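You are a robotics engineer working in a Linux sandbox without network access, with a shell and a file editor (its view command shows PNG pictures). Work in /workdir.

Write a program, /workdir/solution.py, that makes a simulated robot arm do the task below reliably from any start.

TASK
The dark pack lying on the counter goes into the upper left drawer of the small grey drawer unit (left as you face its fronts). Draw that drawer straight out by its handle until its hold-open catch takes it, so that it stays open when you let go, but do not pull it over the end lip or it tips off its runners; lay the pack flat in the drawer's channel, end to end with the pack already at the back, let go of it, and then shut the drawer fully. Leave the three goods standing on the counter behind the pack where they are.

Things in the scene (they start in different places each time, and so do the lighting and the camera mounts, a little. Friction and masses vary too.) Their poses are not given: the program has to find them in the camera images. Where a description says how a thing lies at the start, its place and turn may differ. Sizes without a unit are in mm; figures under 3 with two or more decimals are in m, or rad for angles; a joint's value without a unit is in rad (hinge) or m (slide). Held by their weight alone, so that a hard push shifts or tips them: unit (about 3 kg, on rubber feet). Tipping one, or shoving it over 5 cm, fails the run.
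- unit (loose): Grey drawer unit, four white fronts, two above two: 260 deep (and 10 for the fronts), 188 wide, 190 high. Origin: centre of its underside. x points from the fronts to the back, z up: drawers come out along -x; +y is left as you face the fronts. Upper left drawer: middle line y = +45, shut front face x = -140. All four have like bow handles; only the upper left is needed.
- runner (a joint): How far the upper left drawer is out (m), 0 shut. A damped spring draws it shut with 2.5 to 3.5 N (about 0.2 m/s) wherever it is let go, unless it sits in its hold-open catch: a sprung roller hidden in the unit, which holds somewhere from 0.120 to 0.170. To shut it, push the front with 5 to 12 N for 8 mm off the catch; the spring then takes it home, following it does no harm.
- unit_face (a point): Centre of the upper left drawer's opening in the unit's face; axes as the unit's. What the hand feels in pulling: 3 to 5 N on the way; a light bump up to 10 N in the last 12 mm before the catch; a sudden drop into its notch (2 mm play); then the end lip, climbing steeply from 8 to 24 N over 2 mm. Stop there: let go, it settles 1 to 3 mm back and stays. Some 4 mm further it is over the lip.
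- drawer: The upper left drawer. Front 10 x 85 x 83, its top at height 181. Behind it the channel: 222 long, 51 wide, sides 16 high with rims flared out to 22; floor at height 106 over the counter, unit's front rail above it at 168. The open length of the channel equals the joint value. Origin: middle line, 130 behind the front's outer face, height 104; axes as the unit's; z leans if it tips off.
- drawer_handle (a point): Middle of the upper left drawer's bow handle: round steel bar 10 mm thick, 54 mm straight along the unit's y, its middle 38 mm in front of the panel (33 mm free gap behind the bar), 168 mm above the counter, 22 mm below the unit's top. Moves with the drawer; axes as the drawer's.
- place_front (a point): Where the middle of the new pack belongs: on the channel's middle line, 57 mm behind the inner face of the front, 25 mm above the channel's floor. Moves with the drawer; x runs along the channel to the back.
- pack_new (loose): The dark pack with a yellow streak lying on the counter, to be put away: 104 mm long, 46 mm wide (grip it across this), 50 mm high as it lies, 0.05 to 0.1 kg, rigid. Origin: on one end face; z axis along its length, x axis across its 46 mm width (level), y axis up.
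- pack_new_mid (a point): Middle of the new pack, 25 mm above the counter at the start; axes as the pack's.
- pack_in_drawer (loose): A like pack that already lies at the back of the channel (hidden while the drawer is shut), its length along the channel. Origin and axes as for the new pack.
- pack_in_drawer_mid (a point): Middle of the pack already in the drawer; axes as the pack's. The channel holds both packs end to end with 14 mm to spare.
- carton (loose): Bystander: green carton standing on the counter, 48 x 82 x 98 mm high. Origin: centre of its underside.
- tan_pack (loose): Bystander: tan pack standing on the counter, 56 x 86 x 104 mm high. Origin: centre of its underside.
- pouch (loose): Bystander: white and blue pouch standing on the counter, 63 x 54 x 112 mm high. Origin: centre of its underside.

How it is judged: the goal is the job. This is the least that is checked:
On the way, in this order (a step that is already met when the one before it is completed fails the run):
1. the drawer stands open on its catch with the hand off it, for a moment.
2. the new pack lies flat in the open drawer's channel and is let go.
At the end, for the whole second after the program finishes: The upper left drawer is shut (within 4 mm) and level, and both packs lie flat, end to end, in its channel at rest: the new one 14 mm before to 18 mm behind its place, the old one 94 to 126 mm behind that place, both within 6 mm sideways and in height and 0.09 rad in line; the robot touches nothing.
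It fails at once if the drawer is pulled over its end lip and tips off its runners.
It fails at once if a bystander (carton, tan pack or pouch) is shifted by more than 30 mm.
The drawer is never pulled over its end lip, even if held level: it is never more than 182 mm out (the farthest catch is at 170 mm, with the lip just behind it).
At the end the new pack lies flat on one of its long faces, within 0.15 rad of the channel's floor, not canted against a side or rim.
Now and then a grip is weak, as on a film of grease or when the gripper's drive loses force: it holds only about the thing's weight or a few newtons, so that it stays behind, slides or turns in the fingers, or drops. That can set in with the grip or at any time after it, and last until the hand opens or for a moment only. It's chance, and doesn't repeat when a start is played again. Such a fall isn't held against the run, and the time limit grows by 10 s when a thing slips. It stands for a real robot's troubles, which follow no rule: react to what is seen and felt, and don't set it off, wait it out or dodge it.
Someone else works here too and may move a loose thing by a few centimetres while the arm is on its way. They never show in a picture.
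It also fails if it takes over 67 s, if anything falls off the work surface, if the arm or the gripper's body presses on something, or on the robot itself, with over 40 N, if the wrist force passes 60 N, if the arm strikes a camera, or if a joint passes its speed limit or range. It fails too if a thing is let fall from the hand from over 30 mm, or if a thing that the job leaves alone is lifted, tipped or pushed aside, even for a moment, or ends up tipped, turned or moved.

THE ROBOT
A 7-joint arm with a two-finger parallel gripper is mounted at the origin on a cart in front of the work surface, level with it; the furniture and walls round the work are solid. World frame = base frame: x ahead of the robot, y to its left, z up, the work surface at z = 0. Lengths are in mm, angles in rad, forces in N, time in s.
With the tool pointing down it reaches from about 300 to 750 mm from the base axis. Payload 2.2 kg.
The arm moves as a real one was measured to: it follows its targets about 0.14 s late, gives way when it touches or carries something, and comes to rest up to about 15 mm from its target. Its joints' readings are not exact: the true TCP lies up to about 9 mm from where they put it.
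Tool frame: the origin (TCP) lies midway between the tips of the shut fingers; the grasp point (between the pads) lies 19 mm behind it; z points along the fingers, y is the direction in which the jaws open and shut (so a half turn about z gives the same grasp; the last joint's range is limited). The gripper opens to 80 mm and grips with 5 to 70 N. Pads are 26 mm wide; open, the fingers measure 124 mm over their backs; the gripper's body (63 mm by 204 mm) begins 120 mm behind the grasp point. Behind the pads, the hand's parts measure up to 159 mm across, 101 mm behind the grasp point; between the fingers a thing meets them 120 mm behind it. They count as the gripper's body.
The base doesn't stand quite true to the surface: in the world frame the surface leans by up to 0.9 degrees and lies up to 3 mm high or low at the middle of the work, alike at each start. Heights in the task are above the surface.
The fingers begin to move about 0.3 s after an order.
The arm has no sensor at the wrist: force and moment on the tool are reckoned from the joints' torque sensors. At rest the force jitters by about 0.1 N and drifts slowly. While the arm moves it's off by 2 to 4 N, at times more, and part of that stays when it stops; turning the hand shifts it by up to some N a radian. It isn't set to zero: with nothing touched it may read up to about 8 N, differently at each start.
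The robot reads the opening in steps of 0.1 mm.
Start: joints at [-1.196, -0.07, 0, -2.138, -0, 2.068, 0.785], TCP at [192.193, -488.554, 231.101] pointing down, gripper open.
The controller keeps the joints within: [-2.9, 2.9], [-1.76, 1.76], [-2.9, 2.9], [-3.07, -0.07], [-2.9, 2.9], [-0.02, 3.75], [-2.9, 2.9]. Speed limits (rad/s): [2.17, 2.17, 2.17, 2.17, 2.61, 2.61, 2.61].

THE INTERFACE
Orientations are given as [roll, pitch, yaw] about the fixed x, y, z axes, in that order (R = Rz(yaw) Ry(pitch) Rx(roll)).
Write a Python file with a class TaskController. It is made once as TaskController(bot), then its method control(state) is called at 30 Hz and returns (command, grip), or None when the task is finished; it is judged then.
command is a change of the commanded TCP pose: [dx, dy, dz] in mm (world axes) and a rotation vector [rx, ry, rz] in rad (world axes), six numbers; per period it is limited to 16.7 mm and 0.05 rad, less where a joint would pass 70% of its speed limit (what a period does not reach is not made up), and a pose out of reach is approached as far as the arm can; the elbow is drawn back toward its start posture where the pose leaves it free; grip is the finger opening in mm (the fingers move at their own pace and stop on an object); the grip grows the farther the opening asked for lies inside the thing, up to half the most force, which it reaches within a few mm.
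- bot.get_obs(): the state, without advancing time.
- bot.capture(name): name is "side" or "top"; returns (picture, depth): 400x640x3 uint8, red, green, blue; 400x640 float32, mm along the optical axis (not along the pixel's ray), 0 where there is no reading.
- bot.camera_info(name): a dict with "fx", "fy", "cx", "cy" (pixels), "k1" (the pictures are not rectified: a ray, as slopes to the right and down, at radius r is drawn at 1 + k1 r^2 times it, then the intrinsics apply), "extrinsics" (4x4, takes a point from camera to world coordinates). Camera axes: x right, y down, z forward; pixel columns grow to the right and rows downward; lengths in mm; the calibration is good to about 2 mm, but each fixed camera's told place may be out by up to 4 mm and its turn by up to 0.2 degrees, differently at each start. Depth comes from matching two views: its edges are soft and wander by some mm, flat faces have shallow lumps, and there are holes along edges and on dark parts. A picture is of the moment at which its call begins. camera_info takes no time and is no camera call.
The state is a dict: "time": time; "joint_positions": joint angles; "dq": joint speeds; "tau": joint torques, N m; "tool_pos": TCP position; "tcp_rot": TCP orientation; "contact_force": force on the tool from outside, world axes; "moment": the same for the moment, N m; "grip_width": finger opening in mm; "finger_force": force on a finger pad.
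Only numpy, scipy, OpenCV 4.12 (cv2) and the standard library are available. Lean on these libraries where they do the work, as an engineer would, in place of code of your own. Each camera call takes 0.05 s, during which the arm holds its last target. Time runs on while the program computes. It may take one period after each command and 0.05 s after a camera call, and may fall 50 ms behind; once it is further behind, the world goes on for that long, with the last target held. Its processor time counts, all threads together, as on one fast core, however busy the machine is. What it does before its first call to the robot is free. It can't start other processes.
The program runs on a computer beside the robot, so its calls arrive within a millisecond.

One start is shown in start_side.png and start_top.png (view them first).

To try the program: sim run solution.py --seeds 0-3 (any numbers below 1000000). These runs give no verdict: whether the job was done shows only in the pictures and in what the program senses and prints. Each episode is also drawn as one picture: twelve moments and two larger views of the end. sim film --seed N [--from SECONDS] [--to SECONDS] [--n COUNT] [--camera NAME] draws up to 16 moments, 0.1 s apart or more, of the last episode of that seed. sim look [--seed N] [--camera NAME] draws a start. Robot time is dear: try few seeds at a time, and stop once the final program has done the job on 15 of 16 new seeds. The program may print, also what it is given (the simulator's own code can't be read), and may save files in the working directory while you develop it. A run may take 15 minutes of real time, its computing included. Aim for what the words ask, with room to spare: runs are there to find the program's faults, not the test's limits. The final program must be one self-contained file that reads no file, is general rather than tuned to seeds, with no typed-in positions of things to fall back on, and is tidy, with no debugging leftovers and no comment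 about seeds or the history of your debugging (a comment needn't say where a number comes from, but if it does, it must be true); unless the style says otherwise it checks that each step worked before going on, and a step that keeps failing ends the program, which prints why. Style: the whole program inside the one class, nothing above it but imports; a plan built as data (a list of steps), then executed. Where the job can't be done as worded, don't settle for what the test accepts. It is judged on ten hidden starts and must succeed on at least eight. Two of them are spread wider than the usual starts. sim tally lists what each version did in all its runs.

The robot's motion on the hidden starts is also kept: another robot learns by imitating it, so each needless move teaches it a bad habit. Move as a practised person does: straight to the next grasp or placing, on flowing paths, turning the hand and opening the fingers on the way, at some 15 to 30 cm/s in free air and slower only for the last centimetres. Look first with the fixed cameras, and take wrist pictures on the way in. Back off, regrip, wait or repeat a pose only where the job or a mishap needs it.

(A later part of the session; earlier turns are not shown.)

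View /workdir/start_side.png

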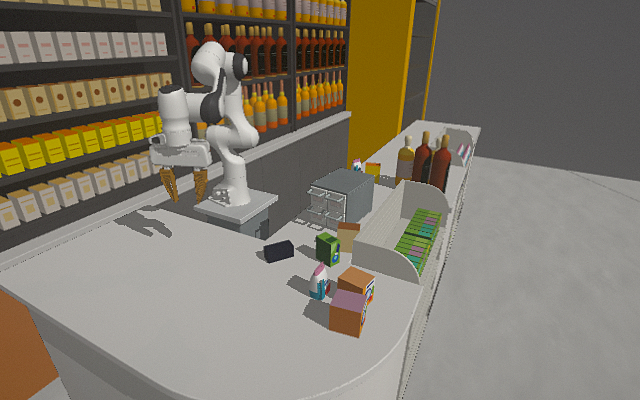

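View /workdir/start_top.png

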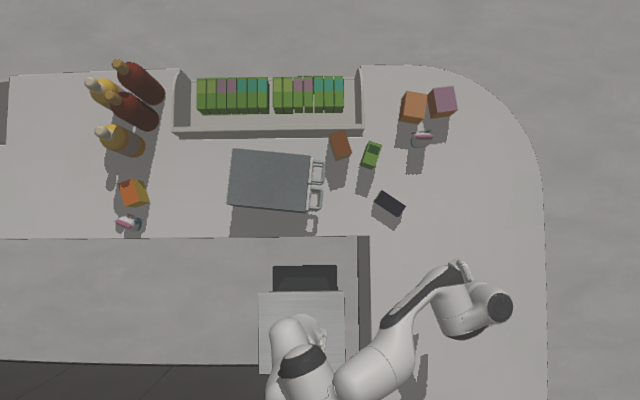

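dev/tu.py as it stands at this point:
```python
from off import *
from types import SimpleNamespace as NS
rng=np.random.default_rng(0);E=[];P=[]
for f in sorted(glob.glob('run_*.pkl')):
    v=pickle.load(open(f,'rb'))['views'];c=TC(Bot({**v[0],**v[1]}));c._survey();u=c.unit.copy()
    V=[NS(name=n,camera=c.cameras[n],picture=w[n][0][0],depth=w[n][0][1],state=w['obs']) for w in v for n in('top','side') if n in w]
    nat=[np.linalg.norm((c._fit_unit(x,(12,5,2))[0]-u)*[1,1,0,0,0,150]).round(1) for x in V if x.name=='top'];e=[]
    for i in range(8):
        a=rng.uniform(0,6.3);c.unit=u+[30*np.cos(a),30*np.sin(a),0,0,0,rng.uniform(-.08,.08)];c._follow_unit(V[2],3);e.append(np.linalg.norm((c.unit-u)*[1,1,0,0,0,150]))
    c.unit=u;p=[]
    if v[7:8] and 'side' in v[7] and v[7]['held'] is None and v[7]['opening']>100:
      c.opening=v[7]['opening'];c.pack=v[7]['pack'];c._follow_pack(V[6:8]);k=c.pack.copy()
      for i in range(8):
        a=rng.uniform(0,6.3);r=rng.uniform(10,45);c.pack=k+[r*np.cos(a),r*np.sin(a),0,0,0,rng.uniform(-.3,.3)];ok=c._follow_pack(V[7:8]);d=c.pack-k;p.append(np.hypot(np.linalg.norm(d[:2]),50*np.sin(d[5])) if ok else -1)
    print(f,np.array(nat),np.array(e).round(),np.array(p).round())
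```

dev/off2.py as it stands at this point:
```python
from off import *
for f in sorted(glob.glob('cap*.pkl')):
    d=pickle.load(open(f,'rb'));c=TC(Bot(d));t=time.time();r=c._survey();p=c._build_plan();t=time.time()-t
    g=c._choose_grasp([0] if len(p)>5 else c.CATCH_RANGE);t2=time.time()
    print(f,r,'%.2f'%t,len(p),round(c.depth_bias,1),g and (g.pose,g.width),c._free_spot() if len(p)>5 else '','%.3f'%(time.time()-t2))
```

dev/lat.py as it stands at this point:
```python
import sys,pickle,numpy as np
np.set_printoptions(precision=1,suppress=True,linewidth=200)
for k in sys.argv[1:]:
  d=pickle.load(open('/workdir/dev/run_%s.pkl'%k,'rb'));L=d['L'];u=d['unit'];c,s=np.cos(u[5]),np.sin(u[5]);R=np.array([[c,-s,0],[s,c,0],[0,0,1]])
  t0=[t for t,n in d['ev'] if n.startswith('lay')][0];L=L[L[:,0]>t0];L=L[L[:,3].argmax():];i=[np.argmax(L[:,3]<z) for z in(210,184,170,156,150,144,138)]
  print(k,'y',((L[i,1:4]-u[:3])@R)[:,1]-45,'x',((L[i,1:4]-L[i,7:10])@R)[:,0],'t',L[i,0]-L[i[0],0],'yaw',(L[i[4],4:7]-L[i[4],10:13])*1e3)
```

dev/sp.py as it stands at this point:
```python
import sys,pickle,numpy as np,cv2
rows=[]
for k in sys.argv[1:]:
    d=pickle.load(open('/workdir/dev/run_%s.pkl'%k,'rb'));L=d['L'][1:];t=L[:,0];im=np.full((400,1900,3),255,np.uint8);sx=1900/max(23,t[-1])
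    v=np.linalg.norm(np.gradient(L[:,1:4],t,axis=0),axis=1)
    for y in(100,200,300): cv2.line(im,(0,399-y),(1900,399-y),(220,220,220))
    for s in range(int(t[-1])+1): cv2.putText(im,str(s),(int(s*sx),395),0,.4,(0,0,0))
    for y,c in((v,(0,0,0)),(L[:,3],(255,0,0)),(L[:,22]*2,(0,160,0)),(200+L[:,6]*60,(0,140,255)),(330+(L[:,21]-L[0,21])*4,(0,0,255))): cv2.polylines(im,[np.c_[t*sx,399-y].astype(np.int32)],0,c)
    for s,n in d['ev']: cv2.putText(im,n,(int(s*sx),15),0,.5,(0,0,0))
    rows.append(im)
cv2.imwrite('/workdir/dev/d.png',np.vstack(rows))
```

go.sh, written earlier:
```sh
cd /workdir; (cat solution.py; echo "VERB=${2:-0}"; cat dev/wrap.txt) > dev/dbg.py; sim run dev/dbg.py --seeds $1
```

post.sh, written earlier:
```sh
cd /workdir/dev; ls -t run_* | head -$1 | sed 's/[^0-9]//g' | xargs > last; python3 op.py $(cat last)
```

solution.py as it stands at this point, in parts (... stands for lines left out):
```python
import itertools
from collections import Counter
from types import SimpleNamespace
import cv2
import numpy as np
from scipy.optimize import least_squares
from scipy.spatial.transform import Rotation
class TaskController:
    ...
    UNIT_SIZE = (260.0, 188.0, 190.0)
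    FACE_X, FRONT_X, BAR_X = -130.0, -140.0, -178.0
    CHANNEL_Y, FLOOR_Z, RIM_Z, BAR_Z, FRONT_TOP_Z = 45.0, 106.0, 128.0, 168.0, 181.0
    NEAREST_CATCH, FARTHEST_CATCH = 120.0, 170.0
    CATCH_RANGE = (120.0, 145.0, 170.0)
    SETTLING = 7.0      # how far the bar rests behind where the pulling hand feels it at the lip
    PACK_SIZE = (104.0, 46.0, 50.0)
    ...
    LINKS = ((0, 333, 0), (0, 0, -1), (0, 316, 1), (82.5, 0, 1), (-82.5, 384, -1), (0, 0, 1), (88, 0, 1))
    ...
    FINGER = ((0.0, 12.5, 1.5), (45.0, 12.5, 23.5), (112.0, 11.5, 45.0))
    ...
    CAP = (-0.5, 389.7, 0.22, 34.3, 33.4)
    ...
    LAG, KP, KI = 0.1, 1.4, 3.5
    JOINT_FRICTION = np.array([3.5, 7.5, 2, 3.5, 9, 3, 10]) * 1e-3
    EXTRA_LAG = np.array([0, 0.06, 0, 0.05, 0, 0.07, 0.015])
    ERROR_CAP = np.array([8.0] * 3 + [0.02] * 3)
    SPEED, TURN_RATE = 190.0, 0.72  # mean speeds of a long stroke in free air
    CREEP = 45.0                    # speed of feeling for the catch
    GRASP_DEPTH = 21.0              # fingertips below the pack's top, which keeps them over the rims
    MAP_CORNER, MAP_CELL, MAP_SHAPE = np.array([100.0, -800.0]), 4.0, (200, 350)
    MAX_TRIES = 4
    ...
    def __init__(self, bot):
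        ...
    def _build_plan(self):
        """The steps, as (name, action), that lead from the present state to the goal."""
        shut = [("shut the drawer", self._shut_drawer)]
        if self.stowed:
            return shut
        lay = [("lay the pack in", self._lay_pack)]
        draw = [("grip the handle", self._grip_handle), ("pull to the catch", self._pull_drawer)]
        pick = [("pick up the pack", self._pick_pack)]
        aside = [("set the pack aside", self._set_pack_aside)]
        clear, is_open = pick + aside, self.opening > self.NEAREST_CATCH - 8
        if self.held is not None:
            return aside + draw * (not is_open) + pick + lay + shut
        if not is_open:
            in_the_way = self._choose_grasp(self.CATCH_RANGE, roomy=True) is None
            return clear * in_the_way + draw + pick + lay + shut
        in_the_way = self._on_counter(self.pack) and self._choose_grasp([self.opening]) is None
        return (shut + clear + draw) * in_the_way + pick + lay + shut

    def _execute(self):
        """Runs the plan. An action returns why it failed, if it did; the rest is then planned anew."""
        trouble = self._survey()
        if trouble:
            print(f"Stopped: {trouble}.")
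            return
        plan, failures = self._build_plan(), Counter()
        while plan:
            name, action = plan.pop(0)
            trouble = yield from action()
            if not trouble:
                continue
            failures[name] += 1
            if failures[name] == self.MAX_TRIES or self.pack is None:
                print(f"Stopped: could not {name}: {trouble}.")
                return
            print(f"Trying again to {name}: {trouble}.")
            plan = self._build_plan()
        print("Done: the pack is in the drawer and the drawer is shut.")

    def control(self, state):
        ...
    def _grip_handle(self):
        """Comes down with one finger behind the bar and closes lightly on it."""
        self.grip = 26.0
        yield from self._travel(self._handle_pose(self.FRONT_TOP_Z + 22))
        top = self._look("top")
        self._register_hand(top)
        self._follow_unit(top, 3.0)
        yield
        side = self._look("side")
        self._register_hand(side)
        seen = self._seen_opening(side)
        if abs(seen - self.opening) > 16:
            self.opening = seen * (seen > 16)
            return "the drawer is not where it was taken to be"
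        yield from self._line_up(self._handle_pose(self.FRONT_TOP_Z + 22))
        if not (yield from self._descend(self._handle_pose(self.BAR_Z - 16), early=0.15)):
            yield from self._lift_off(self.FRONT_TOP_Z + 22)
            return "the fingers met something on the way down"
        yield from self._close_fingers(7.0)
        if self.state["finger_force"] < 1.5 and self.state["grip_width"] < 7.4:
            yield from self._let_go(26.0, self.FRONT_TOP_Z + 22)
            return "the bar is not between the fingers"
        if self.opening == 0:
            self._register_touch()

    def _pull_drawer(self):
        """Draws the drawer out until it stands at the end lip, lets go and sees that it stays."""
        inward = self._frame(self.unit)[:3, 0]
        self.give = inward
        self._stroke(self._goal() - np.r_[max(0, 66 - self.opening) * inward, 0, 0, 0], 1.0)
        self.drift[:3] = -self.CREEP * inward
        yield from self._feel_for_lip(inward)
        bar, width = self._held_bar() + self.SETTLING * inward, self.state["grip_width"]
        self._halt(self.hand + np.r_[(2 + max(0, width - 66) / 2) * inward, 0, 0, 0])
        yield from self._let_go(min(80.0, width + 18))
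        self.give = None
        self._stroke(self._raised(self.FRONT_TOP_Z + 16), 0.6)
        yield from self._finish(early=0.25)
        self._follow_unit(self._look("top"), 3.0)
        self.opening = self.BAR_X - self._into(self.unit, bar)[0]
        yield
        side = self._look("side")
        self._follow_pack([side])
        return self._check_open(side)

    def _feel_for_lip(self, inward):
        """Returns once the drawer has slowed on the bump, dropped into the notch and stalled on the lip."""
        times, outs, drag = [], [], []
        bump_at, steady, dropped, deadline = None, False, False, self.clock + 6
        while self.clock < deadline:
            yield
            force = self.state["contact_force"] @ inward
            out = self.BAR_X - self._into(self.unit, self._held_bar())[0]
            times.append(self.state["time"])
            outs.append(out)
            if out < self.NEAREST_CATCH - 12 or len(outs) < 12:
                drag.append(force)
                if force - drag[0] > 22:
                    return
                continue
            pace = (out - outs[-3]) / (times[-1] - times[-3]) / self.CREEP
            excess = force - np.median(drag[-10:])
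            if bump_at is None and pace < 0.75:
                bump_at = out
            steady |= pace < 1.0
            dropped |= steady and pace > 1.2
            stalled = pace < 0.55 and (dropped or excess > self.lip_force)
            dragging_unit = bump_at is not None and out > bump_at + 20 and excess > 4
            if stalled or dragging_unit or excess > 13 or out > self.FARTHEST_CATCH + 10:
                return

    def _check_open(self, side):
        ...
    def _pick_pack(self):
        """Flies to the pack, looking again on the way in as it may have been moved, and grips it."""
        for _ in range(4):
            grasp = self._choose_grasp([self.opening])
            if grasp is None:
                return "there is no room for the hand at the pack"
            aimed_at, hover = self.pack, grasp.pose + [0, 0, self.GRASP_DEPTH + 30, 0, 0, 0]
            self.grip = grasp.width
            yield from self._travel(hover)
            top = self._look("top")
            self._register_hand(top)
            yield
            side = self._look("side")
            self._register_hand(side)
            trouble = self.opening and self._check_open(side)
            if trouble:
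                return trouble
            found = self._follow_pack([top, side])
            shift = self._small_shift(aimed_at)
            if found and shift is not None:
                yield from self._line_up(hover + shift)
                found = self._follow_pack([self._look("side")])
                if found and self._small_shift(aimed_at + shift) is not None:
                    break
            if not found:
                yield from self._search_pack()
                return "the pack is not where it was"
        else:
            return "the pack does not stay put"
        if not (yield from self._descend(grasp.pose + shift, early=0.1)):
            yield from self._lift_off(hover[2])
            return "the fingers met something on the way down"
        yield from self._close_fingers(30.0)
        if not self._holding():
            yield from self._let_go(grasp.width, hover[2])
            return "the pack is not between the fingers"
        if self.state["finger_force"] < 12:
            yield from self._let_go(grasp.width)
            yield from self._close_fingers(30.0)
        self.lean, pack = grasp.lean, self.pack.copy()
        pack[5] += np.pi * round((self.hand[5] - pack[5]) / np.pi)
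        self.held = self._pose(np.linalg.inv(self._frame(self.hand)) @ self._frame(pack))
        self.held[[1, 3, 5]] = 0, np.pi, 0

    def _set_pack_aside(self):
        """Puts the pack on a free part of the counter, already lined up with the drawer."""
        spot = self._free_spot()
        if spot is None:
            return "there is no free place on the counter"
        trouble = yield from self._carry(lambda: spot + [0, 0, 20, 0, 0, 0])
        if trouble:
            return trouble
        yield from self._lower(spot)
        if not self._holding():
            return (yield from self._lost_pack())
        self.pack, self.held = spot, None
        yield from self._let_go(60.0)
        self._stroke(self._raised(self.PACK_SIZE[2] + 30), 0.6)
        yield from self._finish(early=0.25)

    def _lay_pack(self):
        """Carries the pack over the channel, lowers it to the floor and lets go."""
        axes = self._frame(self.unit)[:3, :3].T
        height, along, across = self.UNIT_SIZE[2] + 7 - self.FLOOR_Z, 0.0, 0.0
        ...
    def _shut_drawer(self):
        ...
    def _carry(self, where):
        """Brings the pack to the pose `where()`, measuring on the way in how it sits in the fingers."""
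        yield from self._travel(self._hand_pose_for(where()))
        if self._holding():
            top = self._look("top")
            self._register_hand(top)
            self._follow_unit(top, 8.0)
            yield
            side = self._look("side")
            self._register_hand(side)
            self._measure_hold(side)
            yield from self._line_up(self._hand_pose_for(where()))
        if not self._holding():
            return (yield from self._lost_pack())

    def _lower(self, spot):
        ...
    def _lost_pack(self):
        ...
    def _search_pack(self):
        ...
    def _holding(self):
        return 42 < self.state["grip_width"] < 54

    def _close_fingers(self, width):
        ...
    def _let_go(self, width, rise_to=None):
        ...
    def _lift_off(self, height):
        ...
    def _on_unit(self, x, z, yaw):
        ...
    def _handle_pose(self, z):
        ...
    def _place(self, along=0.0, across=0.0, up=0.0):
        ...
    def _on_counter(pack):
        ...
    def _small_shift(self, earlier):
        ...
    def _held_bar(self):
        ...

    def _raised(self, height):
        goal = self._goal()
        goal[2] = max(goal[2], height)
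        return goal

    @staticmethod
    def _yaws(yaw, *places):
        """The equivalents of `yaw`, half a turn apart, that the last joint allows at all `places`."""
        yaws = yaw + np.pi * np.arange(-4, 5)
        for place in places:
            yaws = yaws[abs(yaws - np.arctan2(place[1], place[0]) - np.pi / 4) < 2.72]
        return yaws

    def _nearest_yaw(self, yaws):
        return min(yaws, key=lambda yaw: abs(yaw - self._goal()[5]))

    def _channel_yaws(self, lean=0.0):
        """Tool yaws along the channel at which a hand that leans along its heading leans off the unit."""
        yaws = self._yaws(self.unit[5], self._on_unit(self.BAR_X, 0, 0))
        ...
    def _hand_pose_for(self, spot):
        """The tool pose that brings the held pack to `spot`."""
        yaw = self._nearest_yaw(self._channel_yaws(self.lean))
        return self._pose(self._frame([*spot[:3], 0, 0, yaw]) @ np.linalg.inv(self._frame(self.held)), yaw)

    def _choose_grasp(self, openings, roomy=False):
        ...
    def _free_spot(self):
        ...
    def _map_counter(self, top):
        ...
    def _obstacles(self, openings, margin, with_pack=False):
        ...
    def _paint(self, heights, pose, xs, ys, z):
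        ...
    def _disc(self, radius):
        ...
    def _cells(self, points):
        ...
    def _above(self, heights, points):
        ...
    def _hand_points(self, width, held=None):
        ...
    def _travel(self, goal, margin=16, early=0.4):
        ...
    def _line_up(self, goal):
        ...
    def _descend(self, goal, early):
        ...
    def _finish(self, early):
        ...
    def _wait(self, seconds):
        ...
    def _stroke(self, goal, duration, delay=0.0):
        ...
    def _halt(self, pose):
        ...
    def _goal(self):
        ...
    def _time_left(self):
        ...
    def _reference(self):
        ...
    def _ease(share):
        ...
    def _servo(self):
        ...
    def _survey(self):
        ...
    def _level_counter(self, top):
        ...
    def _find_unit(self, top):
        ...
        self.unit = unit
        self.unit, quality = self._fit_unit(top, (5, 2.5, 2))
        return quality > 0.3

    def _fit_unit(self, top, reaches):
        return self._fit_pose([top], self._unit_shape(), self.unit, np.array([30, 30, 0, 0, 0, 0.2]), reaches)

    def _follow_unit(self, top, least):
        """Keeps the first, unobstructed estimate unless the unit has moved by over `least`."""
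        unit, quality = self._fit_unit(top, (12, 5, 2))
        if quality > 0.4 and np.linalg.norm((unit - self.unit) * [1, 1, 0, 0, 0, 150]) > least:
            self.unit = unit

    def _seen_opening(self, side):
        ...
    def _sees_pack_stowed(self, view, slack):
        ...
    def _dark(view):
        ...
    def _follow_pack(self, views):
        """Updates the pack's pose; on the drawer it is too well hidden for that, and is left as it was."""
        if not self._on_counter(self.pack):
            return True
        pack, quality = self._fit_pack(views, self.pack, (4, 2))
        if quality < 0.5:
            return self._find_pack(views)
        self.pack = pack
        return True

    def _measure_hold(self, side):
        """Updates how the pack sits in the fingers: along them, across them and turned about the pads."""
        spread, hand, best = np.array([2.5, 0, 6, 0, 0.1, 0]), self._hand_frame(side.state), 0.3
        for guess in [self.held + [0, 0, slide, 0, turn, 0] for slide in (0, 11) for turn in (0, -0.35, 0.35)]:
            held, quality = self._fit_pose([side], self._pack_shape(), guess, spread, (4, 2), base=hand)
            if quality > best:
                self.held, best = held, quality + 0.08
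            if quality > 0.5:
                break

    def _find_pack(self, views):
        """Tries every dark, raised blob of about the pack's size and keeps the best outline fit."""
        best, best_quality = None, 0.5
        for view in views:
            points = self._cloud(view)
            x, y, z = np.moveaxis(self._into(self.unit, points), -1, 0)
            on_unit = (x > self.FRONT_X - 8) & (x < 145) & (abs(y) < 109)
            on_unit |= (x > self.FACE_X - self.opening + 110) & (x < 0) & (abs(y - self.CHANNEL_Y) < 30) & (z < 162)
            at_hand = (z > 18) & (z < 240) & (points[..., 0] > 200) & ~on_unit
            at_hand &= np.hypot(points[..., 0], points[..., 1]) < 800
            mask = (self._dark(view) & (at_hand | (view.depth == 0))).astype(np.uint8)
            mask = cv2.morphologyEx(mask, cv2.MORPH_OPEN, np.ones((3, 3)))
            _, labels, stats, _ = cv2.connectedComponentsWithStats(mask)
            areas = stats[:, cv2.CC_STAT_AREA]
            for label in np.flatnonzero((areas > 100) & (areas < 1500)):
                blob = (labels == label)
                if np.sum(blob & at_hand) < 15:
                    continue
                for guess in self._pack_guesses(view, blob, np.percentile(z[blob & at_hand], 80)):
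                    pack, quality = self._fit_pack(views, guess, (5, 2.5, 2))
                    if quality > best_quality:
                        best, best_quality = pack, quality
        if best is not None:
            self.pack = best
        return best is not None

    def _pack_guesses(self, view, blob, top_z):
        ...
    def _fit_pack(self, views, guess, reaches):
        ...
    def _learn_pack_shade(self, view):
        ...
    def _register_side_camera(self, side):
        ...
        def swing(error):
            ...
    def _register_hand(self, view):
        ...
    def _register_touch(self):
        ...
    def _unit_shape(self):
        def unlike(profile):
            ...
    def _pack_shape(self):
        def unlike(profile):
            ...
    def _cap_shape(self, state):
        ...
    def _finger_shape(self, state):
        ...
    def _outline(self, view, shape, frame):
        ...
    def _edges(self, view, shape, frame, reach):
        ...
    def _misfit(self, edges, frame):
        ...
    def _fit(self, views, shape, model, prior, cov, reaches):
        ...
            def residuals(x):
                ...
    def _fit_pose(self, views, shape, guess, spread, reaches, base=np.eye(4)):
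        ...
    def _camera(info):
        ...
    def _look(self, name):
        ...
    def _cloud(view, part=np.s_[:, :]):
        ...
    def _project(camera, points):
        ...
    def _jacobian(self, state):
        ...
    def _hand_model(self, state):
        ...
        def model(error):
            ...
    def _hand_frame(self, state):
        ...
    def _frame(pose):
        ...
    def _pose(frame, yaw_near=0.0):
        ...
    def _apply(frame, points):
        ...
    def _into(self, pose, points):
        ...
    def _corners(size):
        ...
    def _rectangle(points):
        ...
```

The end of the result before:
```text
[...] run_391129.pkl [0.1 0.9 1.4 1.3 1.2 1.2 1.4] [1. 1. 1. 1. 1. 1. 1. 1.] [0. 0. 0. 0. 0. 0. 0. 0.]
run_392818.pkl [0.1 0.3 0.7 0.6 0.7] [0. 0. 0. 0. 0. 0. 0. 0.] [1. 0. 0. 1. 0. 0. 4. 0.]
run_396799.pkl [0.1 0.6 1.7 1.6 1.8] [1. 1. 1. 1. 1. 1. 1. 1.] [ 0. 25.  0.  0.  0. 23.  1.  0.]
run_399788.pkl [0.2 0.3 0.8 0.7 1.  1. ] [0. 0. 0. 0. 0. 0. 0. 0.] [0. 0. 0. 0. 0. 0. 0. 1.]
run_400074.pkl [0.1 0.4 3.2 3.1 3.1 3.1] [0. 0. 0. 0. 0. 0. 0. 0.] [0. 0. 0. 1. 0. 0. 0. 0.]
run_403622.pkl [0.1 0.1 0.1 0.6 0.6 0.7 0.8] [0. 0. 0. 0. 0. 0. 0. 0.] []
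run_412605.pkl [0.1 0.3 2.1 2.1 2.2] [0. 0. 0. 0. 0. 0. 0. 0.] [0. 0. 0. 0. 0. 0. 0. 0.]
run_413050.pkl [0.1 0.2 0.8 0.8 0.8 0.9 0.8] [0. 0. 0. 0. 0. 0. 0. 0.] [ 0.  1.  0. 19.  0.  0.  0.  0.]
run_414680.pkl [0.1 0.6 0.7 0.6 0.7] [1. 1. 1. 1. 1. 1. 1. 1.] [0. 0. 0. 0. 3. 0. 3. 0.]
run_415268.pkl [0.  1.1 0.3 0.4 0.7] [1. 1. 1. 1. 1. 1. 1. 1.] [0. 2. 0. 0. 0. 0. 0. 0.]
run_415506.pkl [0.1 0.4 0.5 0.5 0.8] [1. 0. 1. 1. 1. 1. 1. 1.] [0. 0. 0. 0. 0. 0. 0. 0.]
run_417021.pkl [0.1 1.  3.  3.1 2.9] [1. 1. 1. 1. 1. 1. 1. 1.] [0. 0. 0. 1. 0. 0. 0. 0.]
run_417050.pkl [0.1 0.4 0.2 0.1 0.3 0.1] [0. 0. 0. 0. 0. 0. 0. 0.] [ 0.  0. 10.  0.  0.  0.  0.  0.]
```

```bash
cd /workdir; python3 - <<'E'
s=open('solution.py').read()
def rep(a,b):
    global s
    assert s.count(a)==1,a
    s=s.replace(a,b)
def between(a,b,new):
    global s
    i=s.index(a);j=s.index(b,i);s=s[:i]+new+s[j:]
between('''        shut = [("shut the drawer"''',"    def _execute",'''        draw = [("grip the handle", self._grip_handle), ("pull to the catch", self._pull_drawer)]
        pick = [("pick up the pack", self._pick_pack)]
        aside = [("set the pack aside", self._set_pack_aside)]
        lay = [("lay the pack in", self._lay_pack)]
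        shut = [("shut the drawer", self._shut_drawer)]
        if self.stowed:
            return shut
        is_open = self.opening > self.NEAREST_CATCH - 8
        if self.held is not None:  # a grip that did not serve: put the pack down and take it afresh
            first = aside if is_open else aside + draw
        elif is_open:
            out_of_reach = self._on_counter(self.pack) and self._choose_grasp([self.opening]) is None
            first = shut + pick + aside + draw if out_of_reach else []
        else:
            in_drawers_way = self._choose_grasp(self.CATCH_RANGE, roomy=True) is None
            first = pick + aside + draw if in_drawers_way else draw
        return first + pick + lay + shut

''')
rep('''        if quality < 0.5:
            return self._find_pack(views)
        self.pack = pack
        return True
''','''        if quality > 0.5:
            self.pack = pack
        return quality > 0.75 or self._find_pack(views, max(0.5, quality + 0.05)) or quality > 0.5
''')
rep("def _find_pack(self, views):","def _find_pack(self, views, least_quality=0.5):")
rep("best, best_quality = None, 0.5","best, best_quality = None, least_quality")
rep("self._follow_unit(top, 3.0)","self._follow_unit(top)")
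rep('self._follow_unit(self._look("top"), 3.0)','self._follow_unit(self._look("top"))')
rep("self._follow_unit(top, 8.0)","self._follow_unit(top)")
rep("def _follow_unit(self, top, least):","def _follow_unit(self, top):")
rep("150]) > least:","150]) > 1.5:")
rep("Keeps the first, unobstructed estimate unless the unit has moved by over `least`","Keeps the estimate so far unless the unit has shifted by more than a fit's scatter")
rep("42 < self.state","36 < self.state")
between("    def _yaws(","    def _nearest_yaw",'''    def _yaws(yaw, place):
        """The equivalents of `yaw`, half a turn apart, that the last joint allows at `place`."""
        yaws = yaw + np.pi * np.arange(-4, 5)
        return yaws[abs(yaws - np.arctan2(place[1], place[0]) - np.pi / 4) < 2.72]

''')
rep("self._nearest_yaw(self._channel_yaws(self.lean))","self._nearest_yaw(self._channel_yaws(self.lean) or self._channel_yaws())")
rep('''0.6)
        yield from self._finish(early=0.25)

    def _lay_pack''','''0.6)
        yield from self._finish(early=0.25)
        if not self._follow_pack([self._look("side")]):
            yield from self._search_pack()
            return "the pack is not where it was put"

    def _lay_pack''')
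rep('''        if self.state["finger_force"] < 12:
''','''        if self.state["finger_force"] < 12:  # far weaker than asked for: take hold afresh
''')
rep('''        self._halt(self.hand + np.r_[(2 + max''','''        # Ease off the lip, and by more if the jaws were forced so far apart that they cannot open further.
        self._halt(self.hand + np.r_[(2 + max''')
rep('''        times, outs, drag = [], [], []
''','''        # The arm is soft, so these show more clearly in the drawer's pace than in the force reading.
        times, outs, drag = [], [], []
''')
open('solution.py','w').write(s)
s=open('dev/wrap.txt').read()
rep("def _follow_unit(s,t,l):","def _follow_unit(s,t):");rep("super()._follow_unit(t,l)","super()._follow_unit(t)")
open('dev/wrap.txt','w').write(s)
E
cd dev; sed -i 's/V\[2\],3)/V[2])/' tu.py; OMP_NUM_THREADS=1 python3 tu.py | sed 's/.*\] \[/[/' | xargs; OMP_NUM_THREADS=1 python3 off2.py | cut -c1-50 | awk '{print $2,$4}' | sort | uniq -c; cd ..; bash dev/go.sh 30-35; bash dev/post.sh 6; cd dev; python3 lat.py $(cat last); python3 sp.py $(cut -d' ' -f1-3 last)
```

View /workdir/dev/d.png

```text
[0. 1. 0. 2. 0. 0. 0. 1.] [1. 1. 1. 0. 0. 1. 0. 1.] [0. 0. 0. 0. 0. 0. 0. 0.] [1. 0. 0. 1. 0. 0. 0. 0.] [0. 0. 0. 0. 0. 0. 1. 0.] [0. 0. 0. 0. 0. 0. 0. 1.] [0. 0. 0. 1. 0. 0. 0. 0.] [] [0. 0. 0. 0. 0. 0. 0. 0.] [0. 1. 0. 0. 0. 0. 0. 0.] [0. 0. 0. 0. 3. 0. 3. 0.] [0. 0. 0. 0. 0. 0. 0. 0.] [0. 0. 0. 0. 0. 0. 0. 0.] [0. 0. 0. 1. 0. 0. 0. 0.] [0. 0. 0. 0. 0. 0. 0. 0.]
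     21 None 5
      1 None 7
seed 30: ran (20.03 s, 0.22 s of it while the program computed)
  peaks (forces smoothed over 0.04 s; joint_speed as a share of its limit): {'wrist_N': 11.26, 'joint_speed': 0.62}
  printed:
    0.06 seen -0.8 had 0.0
    0.06 plan 5 382318 [523.91 135.98   1.59] [ 421.21 -323.28   25.      0.      0.      0.91]
    3.12 seen 0.9 had 0.0
    4.50 touch 0.6 [-0.25  0.46 -0.17] [ 1.91  0.34  1.51 -3.   -2.16 -0.61 -1.42 -1.38 -1.55 -0.83]
    8.18 pack True 1.0 [-0.25  1.87  0.    0.    0.    0.01]
    9.32 pack True 1.0 [-0.05 -0.34  0.    0.    0.   -0.01]
    9.53 pack True 0.93 [-0.03  0.07  0.    0.    0.    0.01]
    12.73 hold 0.53 [-0.44  4.64 -0.  ] [-1.05  0.61  0.03]
    14.18 short [0.02 1.23 3.48] off [ 1.23 -0.06  3.48]
    15.08 stow 72 [28.07 30.97 35.14 37.58]
    18.63 seen 2.5 had 158.0
    Done: the pack is in the drawer and the drawer is shut.
seed 31: ran (20.38 s, 0.17 s of it while the program computed)
  peaks (forces smoothed over 0.04 s; joint_speed as a share of its limit): {'wrist_N': 9.11, 'joint_speed': 0.43}; upsets: ['pack_new was moved 18 mm at 1.9 s']
  printed:
    0.06 seen 0.6 had 0.0
    0.06 plan 5 384849 [584.75 199.79   1.55] [ 488.17 -321.95   25.      0.      0.      2.13]
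    3.52 seen 1.2 had 0.0
    4.90 touch 2.8 [-0.8   2.18 -0.64] [ 3.02  1.92  3.4  -1.59  7.54 -0.96 -0.68  4.27  2.6   0.68]
    8.30 UNIT moved 0.88 [-0.18 -1.57  0.    0.    0.    0.  ]
    8.38 pack True 0.84 [-0.57 18.69  0.    0.    0.   -0.02]
    9.48 pack True 0.82 [-0.09  0.23  0.    0.    0.    0.  ]
    9.70 pack True 0.2 [-0.33  0.09  0.    0.    0.   -0.  ]
    12.87 hold 0.56 [-0.43  4.61  0.  ] [ 0.09  3.74 -0.01]
    14.62 short [ 0.32 -0.47  0.72] off [-0.46 -0.33  0.72]
    15.52 stow 104 [23.2  27.39 29.29 32.46]
    19.03 seen -1.3 had 151.7
    Done: the pack is in the drawer and the drawer is shut.
seed 32: ran (21.02 s, 0.17 s of it while the program computed)
  peaks (forces smoothed over 0.04 s; joint_speed as a share of its limit): {'wrist_N': 9.12, 'joint_speed': 0.39}
  printed:
    0.07 seen 4.1 had 0.0
    0.07 plan 5 408457 [594.1  215.88   1.5 ] [ 504.79 -350.97   25.      0.      0.      0.4 ]
    3.59 seen -0.9 had 0.0
    4.97 touch 2.4 [-0.67  2.08 -1.04] [ 3.24  0.18  3.46 -3.42 10.32 -1.76 -0.07  1.21  7.06 -0.05]
    8.41 UNIT moved 0.88 [-0.29 -1.66  0.    0.    0.    0.  ]
    8.49 pack True 0.9 [-0.22 -0.18  0.    0.    0.   -0.01]
    9.79 pack True 0.9 [ 0.08  0.03  0.    0.    0.   -0.01]
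    10.01 pack True 0.92 [-0.19  0.07  0.    0.    0.    0.  ]
    13.51 hold 0.39 [-1.75  4.38 -0.  ] [-1.61  7.67  0.09]
    15.26 short [-0.08 -1.18 -0.03] off [-1.19  0.   -0.03]
    16.16 stow 81 [27.68 29.39 30.71 32.49]
    19.68 seen 0.3 had 152.6
    Done: the pack is in the drawer and the drawer is shut.
seed 33: ran (19.76 s, 0.14 s of it while the program computed)
  peaks (forces smoothed over 0.04 s; joint_speed as a share of its limit): {'wrist_N': 9.4, 'joint_speed': 0.59}; upsets: ['pack_new was moved 18 mm at 5.0 s']
  printed:
    0.06 seen -4.6 had 0.0
    0.06 plan 5 415608 [567.78  93.35   1.47] [ 525.06 -328.33   25.      0.      0.      2.42]
    2.96 seen 0.8 had 0.0
    4.34 touch -1.0 [-0.2  -0.76  0.2 ] [ 1.71 -3.01  1.43 -3.4   3.15 -3.79 -0.1   2.25  1.06  1.8 ]
    7.72 pack True 0.95 [18.55  2.38  0.    0.    0.    0.01]
    8.76 pack True 0.98 [ 0.17  0.01  0.    0.    0.   -0.  ]
    8.97 pack True 0.98 [ 0.01 -0.06  0.    0.    0.    0.  ]
    12.28 hold 0.26 [-0.56  5.45  0.  ] [ 0.08  6.66 -0.04]
    14.03 short [-0.33 -0.67 -0.55] off [-0.7   0.27 -0.55]
    14.93 stow 144 [18.42 27.34 30.64 37.95]
    18.41 seen 2.7 had 147.7
    Done: the pack is in the drawer and the drawer is shut.
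seed 34: ran (19.99 s, 0.14 s of it while the program computed)
  peaks (forces smoothed over 0.04 s; joint_speed as a share of its limit): {'wrist_N': 9.44, 'joint_speed': 0.6}
  printed:
    0.05 seen -4.6 had 0.0
    0.05 plan 5 416684 [551.94 182.58   1.62] [ 530.34 -288.95   25.      0.      0.      2.6 ]
    3.36 seen 1.5 had 0.0
    4.78 touch 0.2 [-0.06  0.13 -0.06] [ 2.09 -0.5   1.91 -3.46  5.22 -3.08 -0.31 -1.5  -2.66  0.08]
    8.03 pack True 0.85 [-0.58  0.81  0.    0.    0.    0.  ]
    9.06 pack True 0.88 [-0.58  0.3   0.    0.    0.    0.  ]
    9.24 pack True 0.85 [ 0.18 -0.03  0.    0.    0.   -0.  ]
    12.51 hold 0.4 [-0.17  4.44  0.  ] [ 0.65  7.64 -0.05]
    14.26 short [-0.32 -0.58 -1.04] off [-0.57  0.36 -1.04]
    15.16 stow 85 [22.89 27.43 31.58 37.16]
    18.64 seen 0.2 had 142.1
    Done: the pack is in the drawer and the drawer is shut.
seed 35: ran (19.8 s, 0.15 s of it while the program computed)
  peaks (forces smoothed over 0.04 s; joint_speed as a share of its limit): {'wrist_N': 10.26, 'joint_speed': 0.6}; upsets: ['pack_new was moved 22 mm at 1.2 s']
  printed:
    0.05 seen -1.8 had 0.0
    0.05 plan 5 409594 [515.28 129.     1.73] [ 395.53 -345.65   25.      0.      0.      1.07]
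    3.07 seen 1.8 had 0.0
    4.45 touch 1.4 [-0.68  1.02 -0.43] [ 2.96 -0.84  2.56 -2.57  5.27 -5.07 -0.57  0.01  1.73  3.3 ]
    7.40 pack True 0.83 [  2.59 -21.9    0.     0.     0.     0.  ]
    8.63 pack True 0.87 [0.02 0.73 0.   0.   0.   0.01]
    8.85 pack True 0.78 [0.01 0.47 0.   0.   0.   0.01]
    12.15 hold 0.39 [ 0.03  4.32 -0.  ] [0.29 3.56 0.01]
    14.17 short [ 0.51 -0.06  0.45] off [-0.14 -0.49  0.45]
    15.07 stow 71 [23.31 25.71 28.03 34.28]
    18.45 seen 2.1 had 125.1
    Done: the pack is in the drawer and the drawer is shut.
seed 30 drawn, picture: /workdir/pics/film_52_30.png
seed 31 drawn, picture: /workdir/pics/film_52_31.png
seed 32 drawn, picture: /workdir/pics/film_52_32.png
seed 33 drawn, picture: /workdir/pics/film_52_33.png
seed 34 drawn, picture: /workdir/pics/film_52_34.png
seed 35 drawn, picture: /workdir/pics/film_52_35.png
6 run
409594 felt 125.1 old pack further back by ['-1.3(q0.5)', '-1.0(q0.9)']
416684 felt 142.1 old pack further back by ['-0.7(q0.5)', '-0.8(q0.9)']
415608 felt 147.7 old pack further back by ['0.9(q0.9)', '0.8(q1.0)']
408457 felt 152.6 old pack further back by ['1.0(q1.0)', '0.9(q1.0)']
382318 felt 158.0 old pack further back by ['3.0(q1.0)', '3.2(q0.9)']
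384849 felt 151.7 old pack further back by ['-2.2(q0.9)', '-2.8(q1.0)']
409594 y [-1.9  0.3  0.3  0.2  0.7  0.8  0.3] x [-0.6 -1.  -1.6  0.1 -0.1 -0.4 -0.4] t [0.  0.1 0.3 0.5 0.6 0.7 0.8] yaw [ 0.2 -0.6  0.5]
416684 y [3.  1.9 1.5 1.3 1.6 1.5 1.3] x [-4.  -1.3  0.9 -2.7  0.5  1.1 -0.7] t [0.  0.2 0.3 0.6 0.7 0.8 0.9] yaw [ 0.3  0.3 -0.1]
415608 y [3.3 1.7 1.6 1.1 1.3 1.2 0.9] x [-3.9 -1.3 -0.1 -1.4 -0.9 -0.1 -0.1] t [0.  0.2 0.3 0.5 0.7 0.8 0.9] yaw [ 2.   0.3 -1.6]
408457 y [-0.3  1.1  1.6  1.4  1.5  1.2  1.6] x [-6.6 -4.7  1.3 -4.8 -1.4  1.2  0.9] t [ 0.   0.1  0.2  0.5  0.6  0.7 -1.2] yaw [ 1.8 -0.8  1.5]
382318 y [ 2.2  1.3  1.3  1.6 -0.2 -0.1 -0.1] x [ 0.9 -2.3  0.1  0.2 -1.6 -0.1  0. ] t [0.  0.2 0.3 0.5 0.7 0.8 0.9] yaw [-4.4  2.   0.3]
384849 y [-0.7  0.9  1.3  0.9  1.1  1.1  0.8] x [-1.6 -3.2  0.4 -2.5 -1.6  0.6  1. ] t [0.  0.2 0.3 0.5 0.6 0.7 0.8] yaw [-1.5  0.5 -2.2]
```

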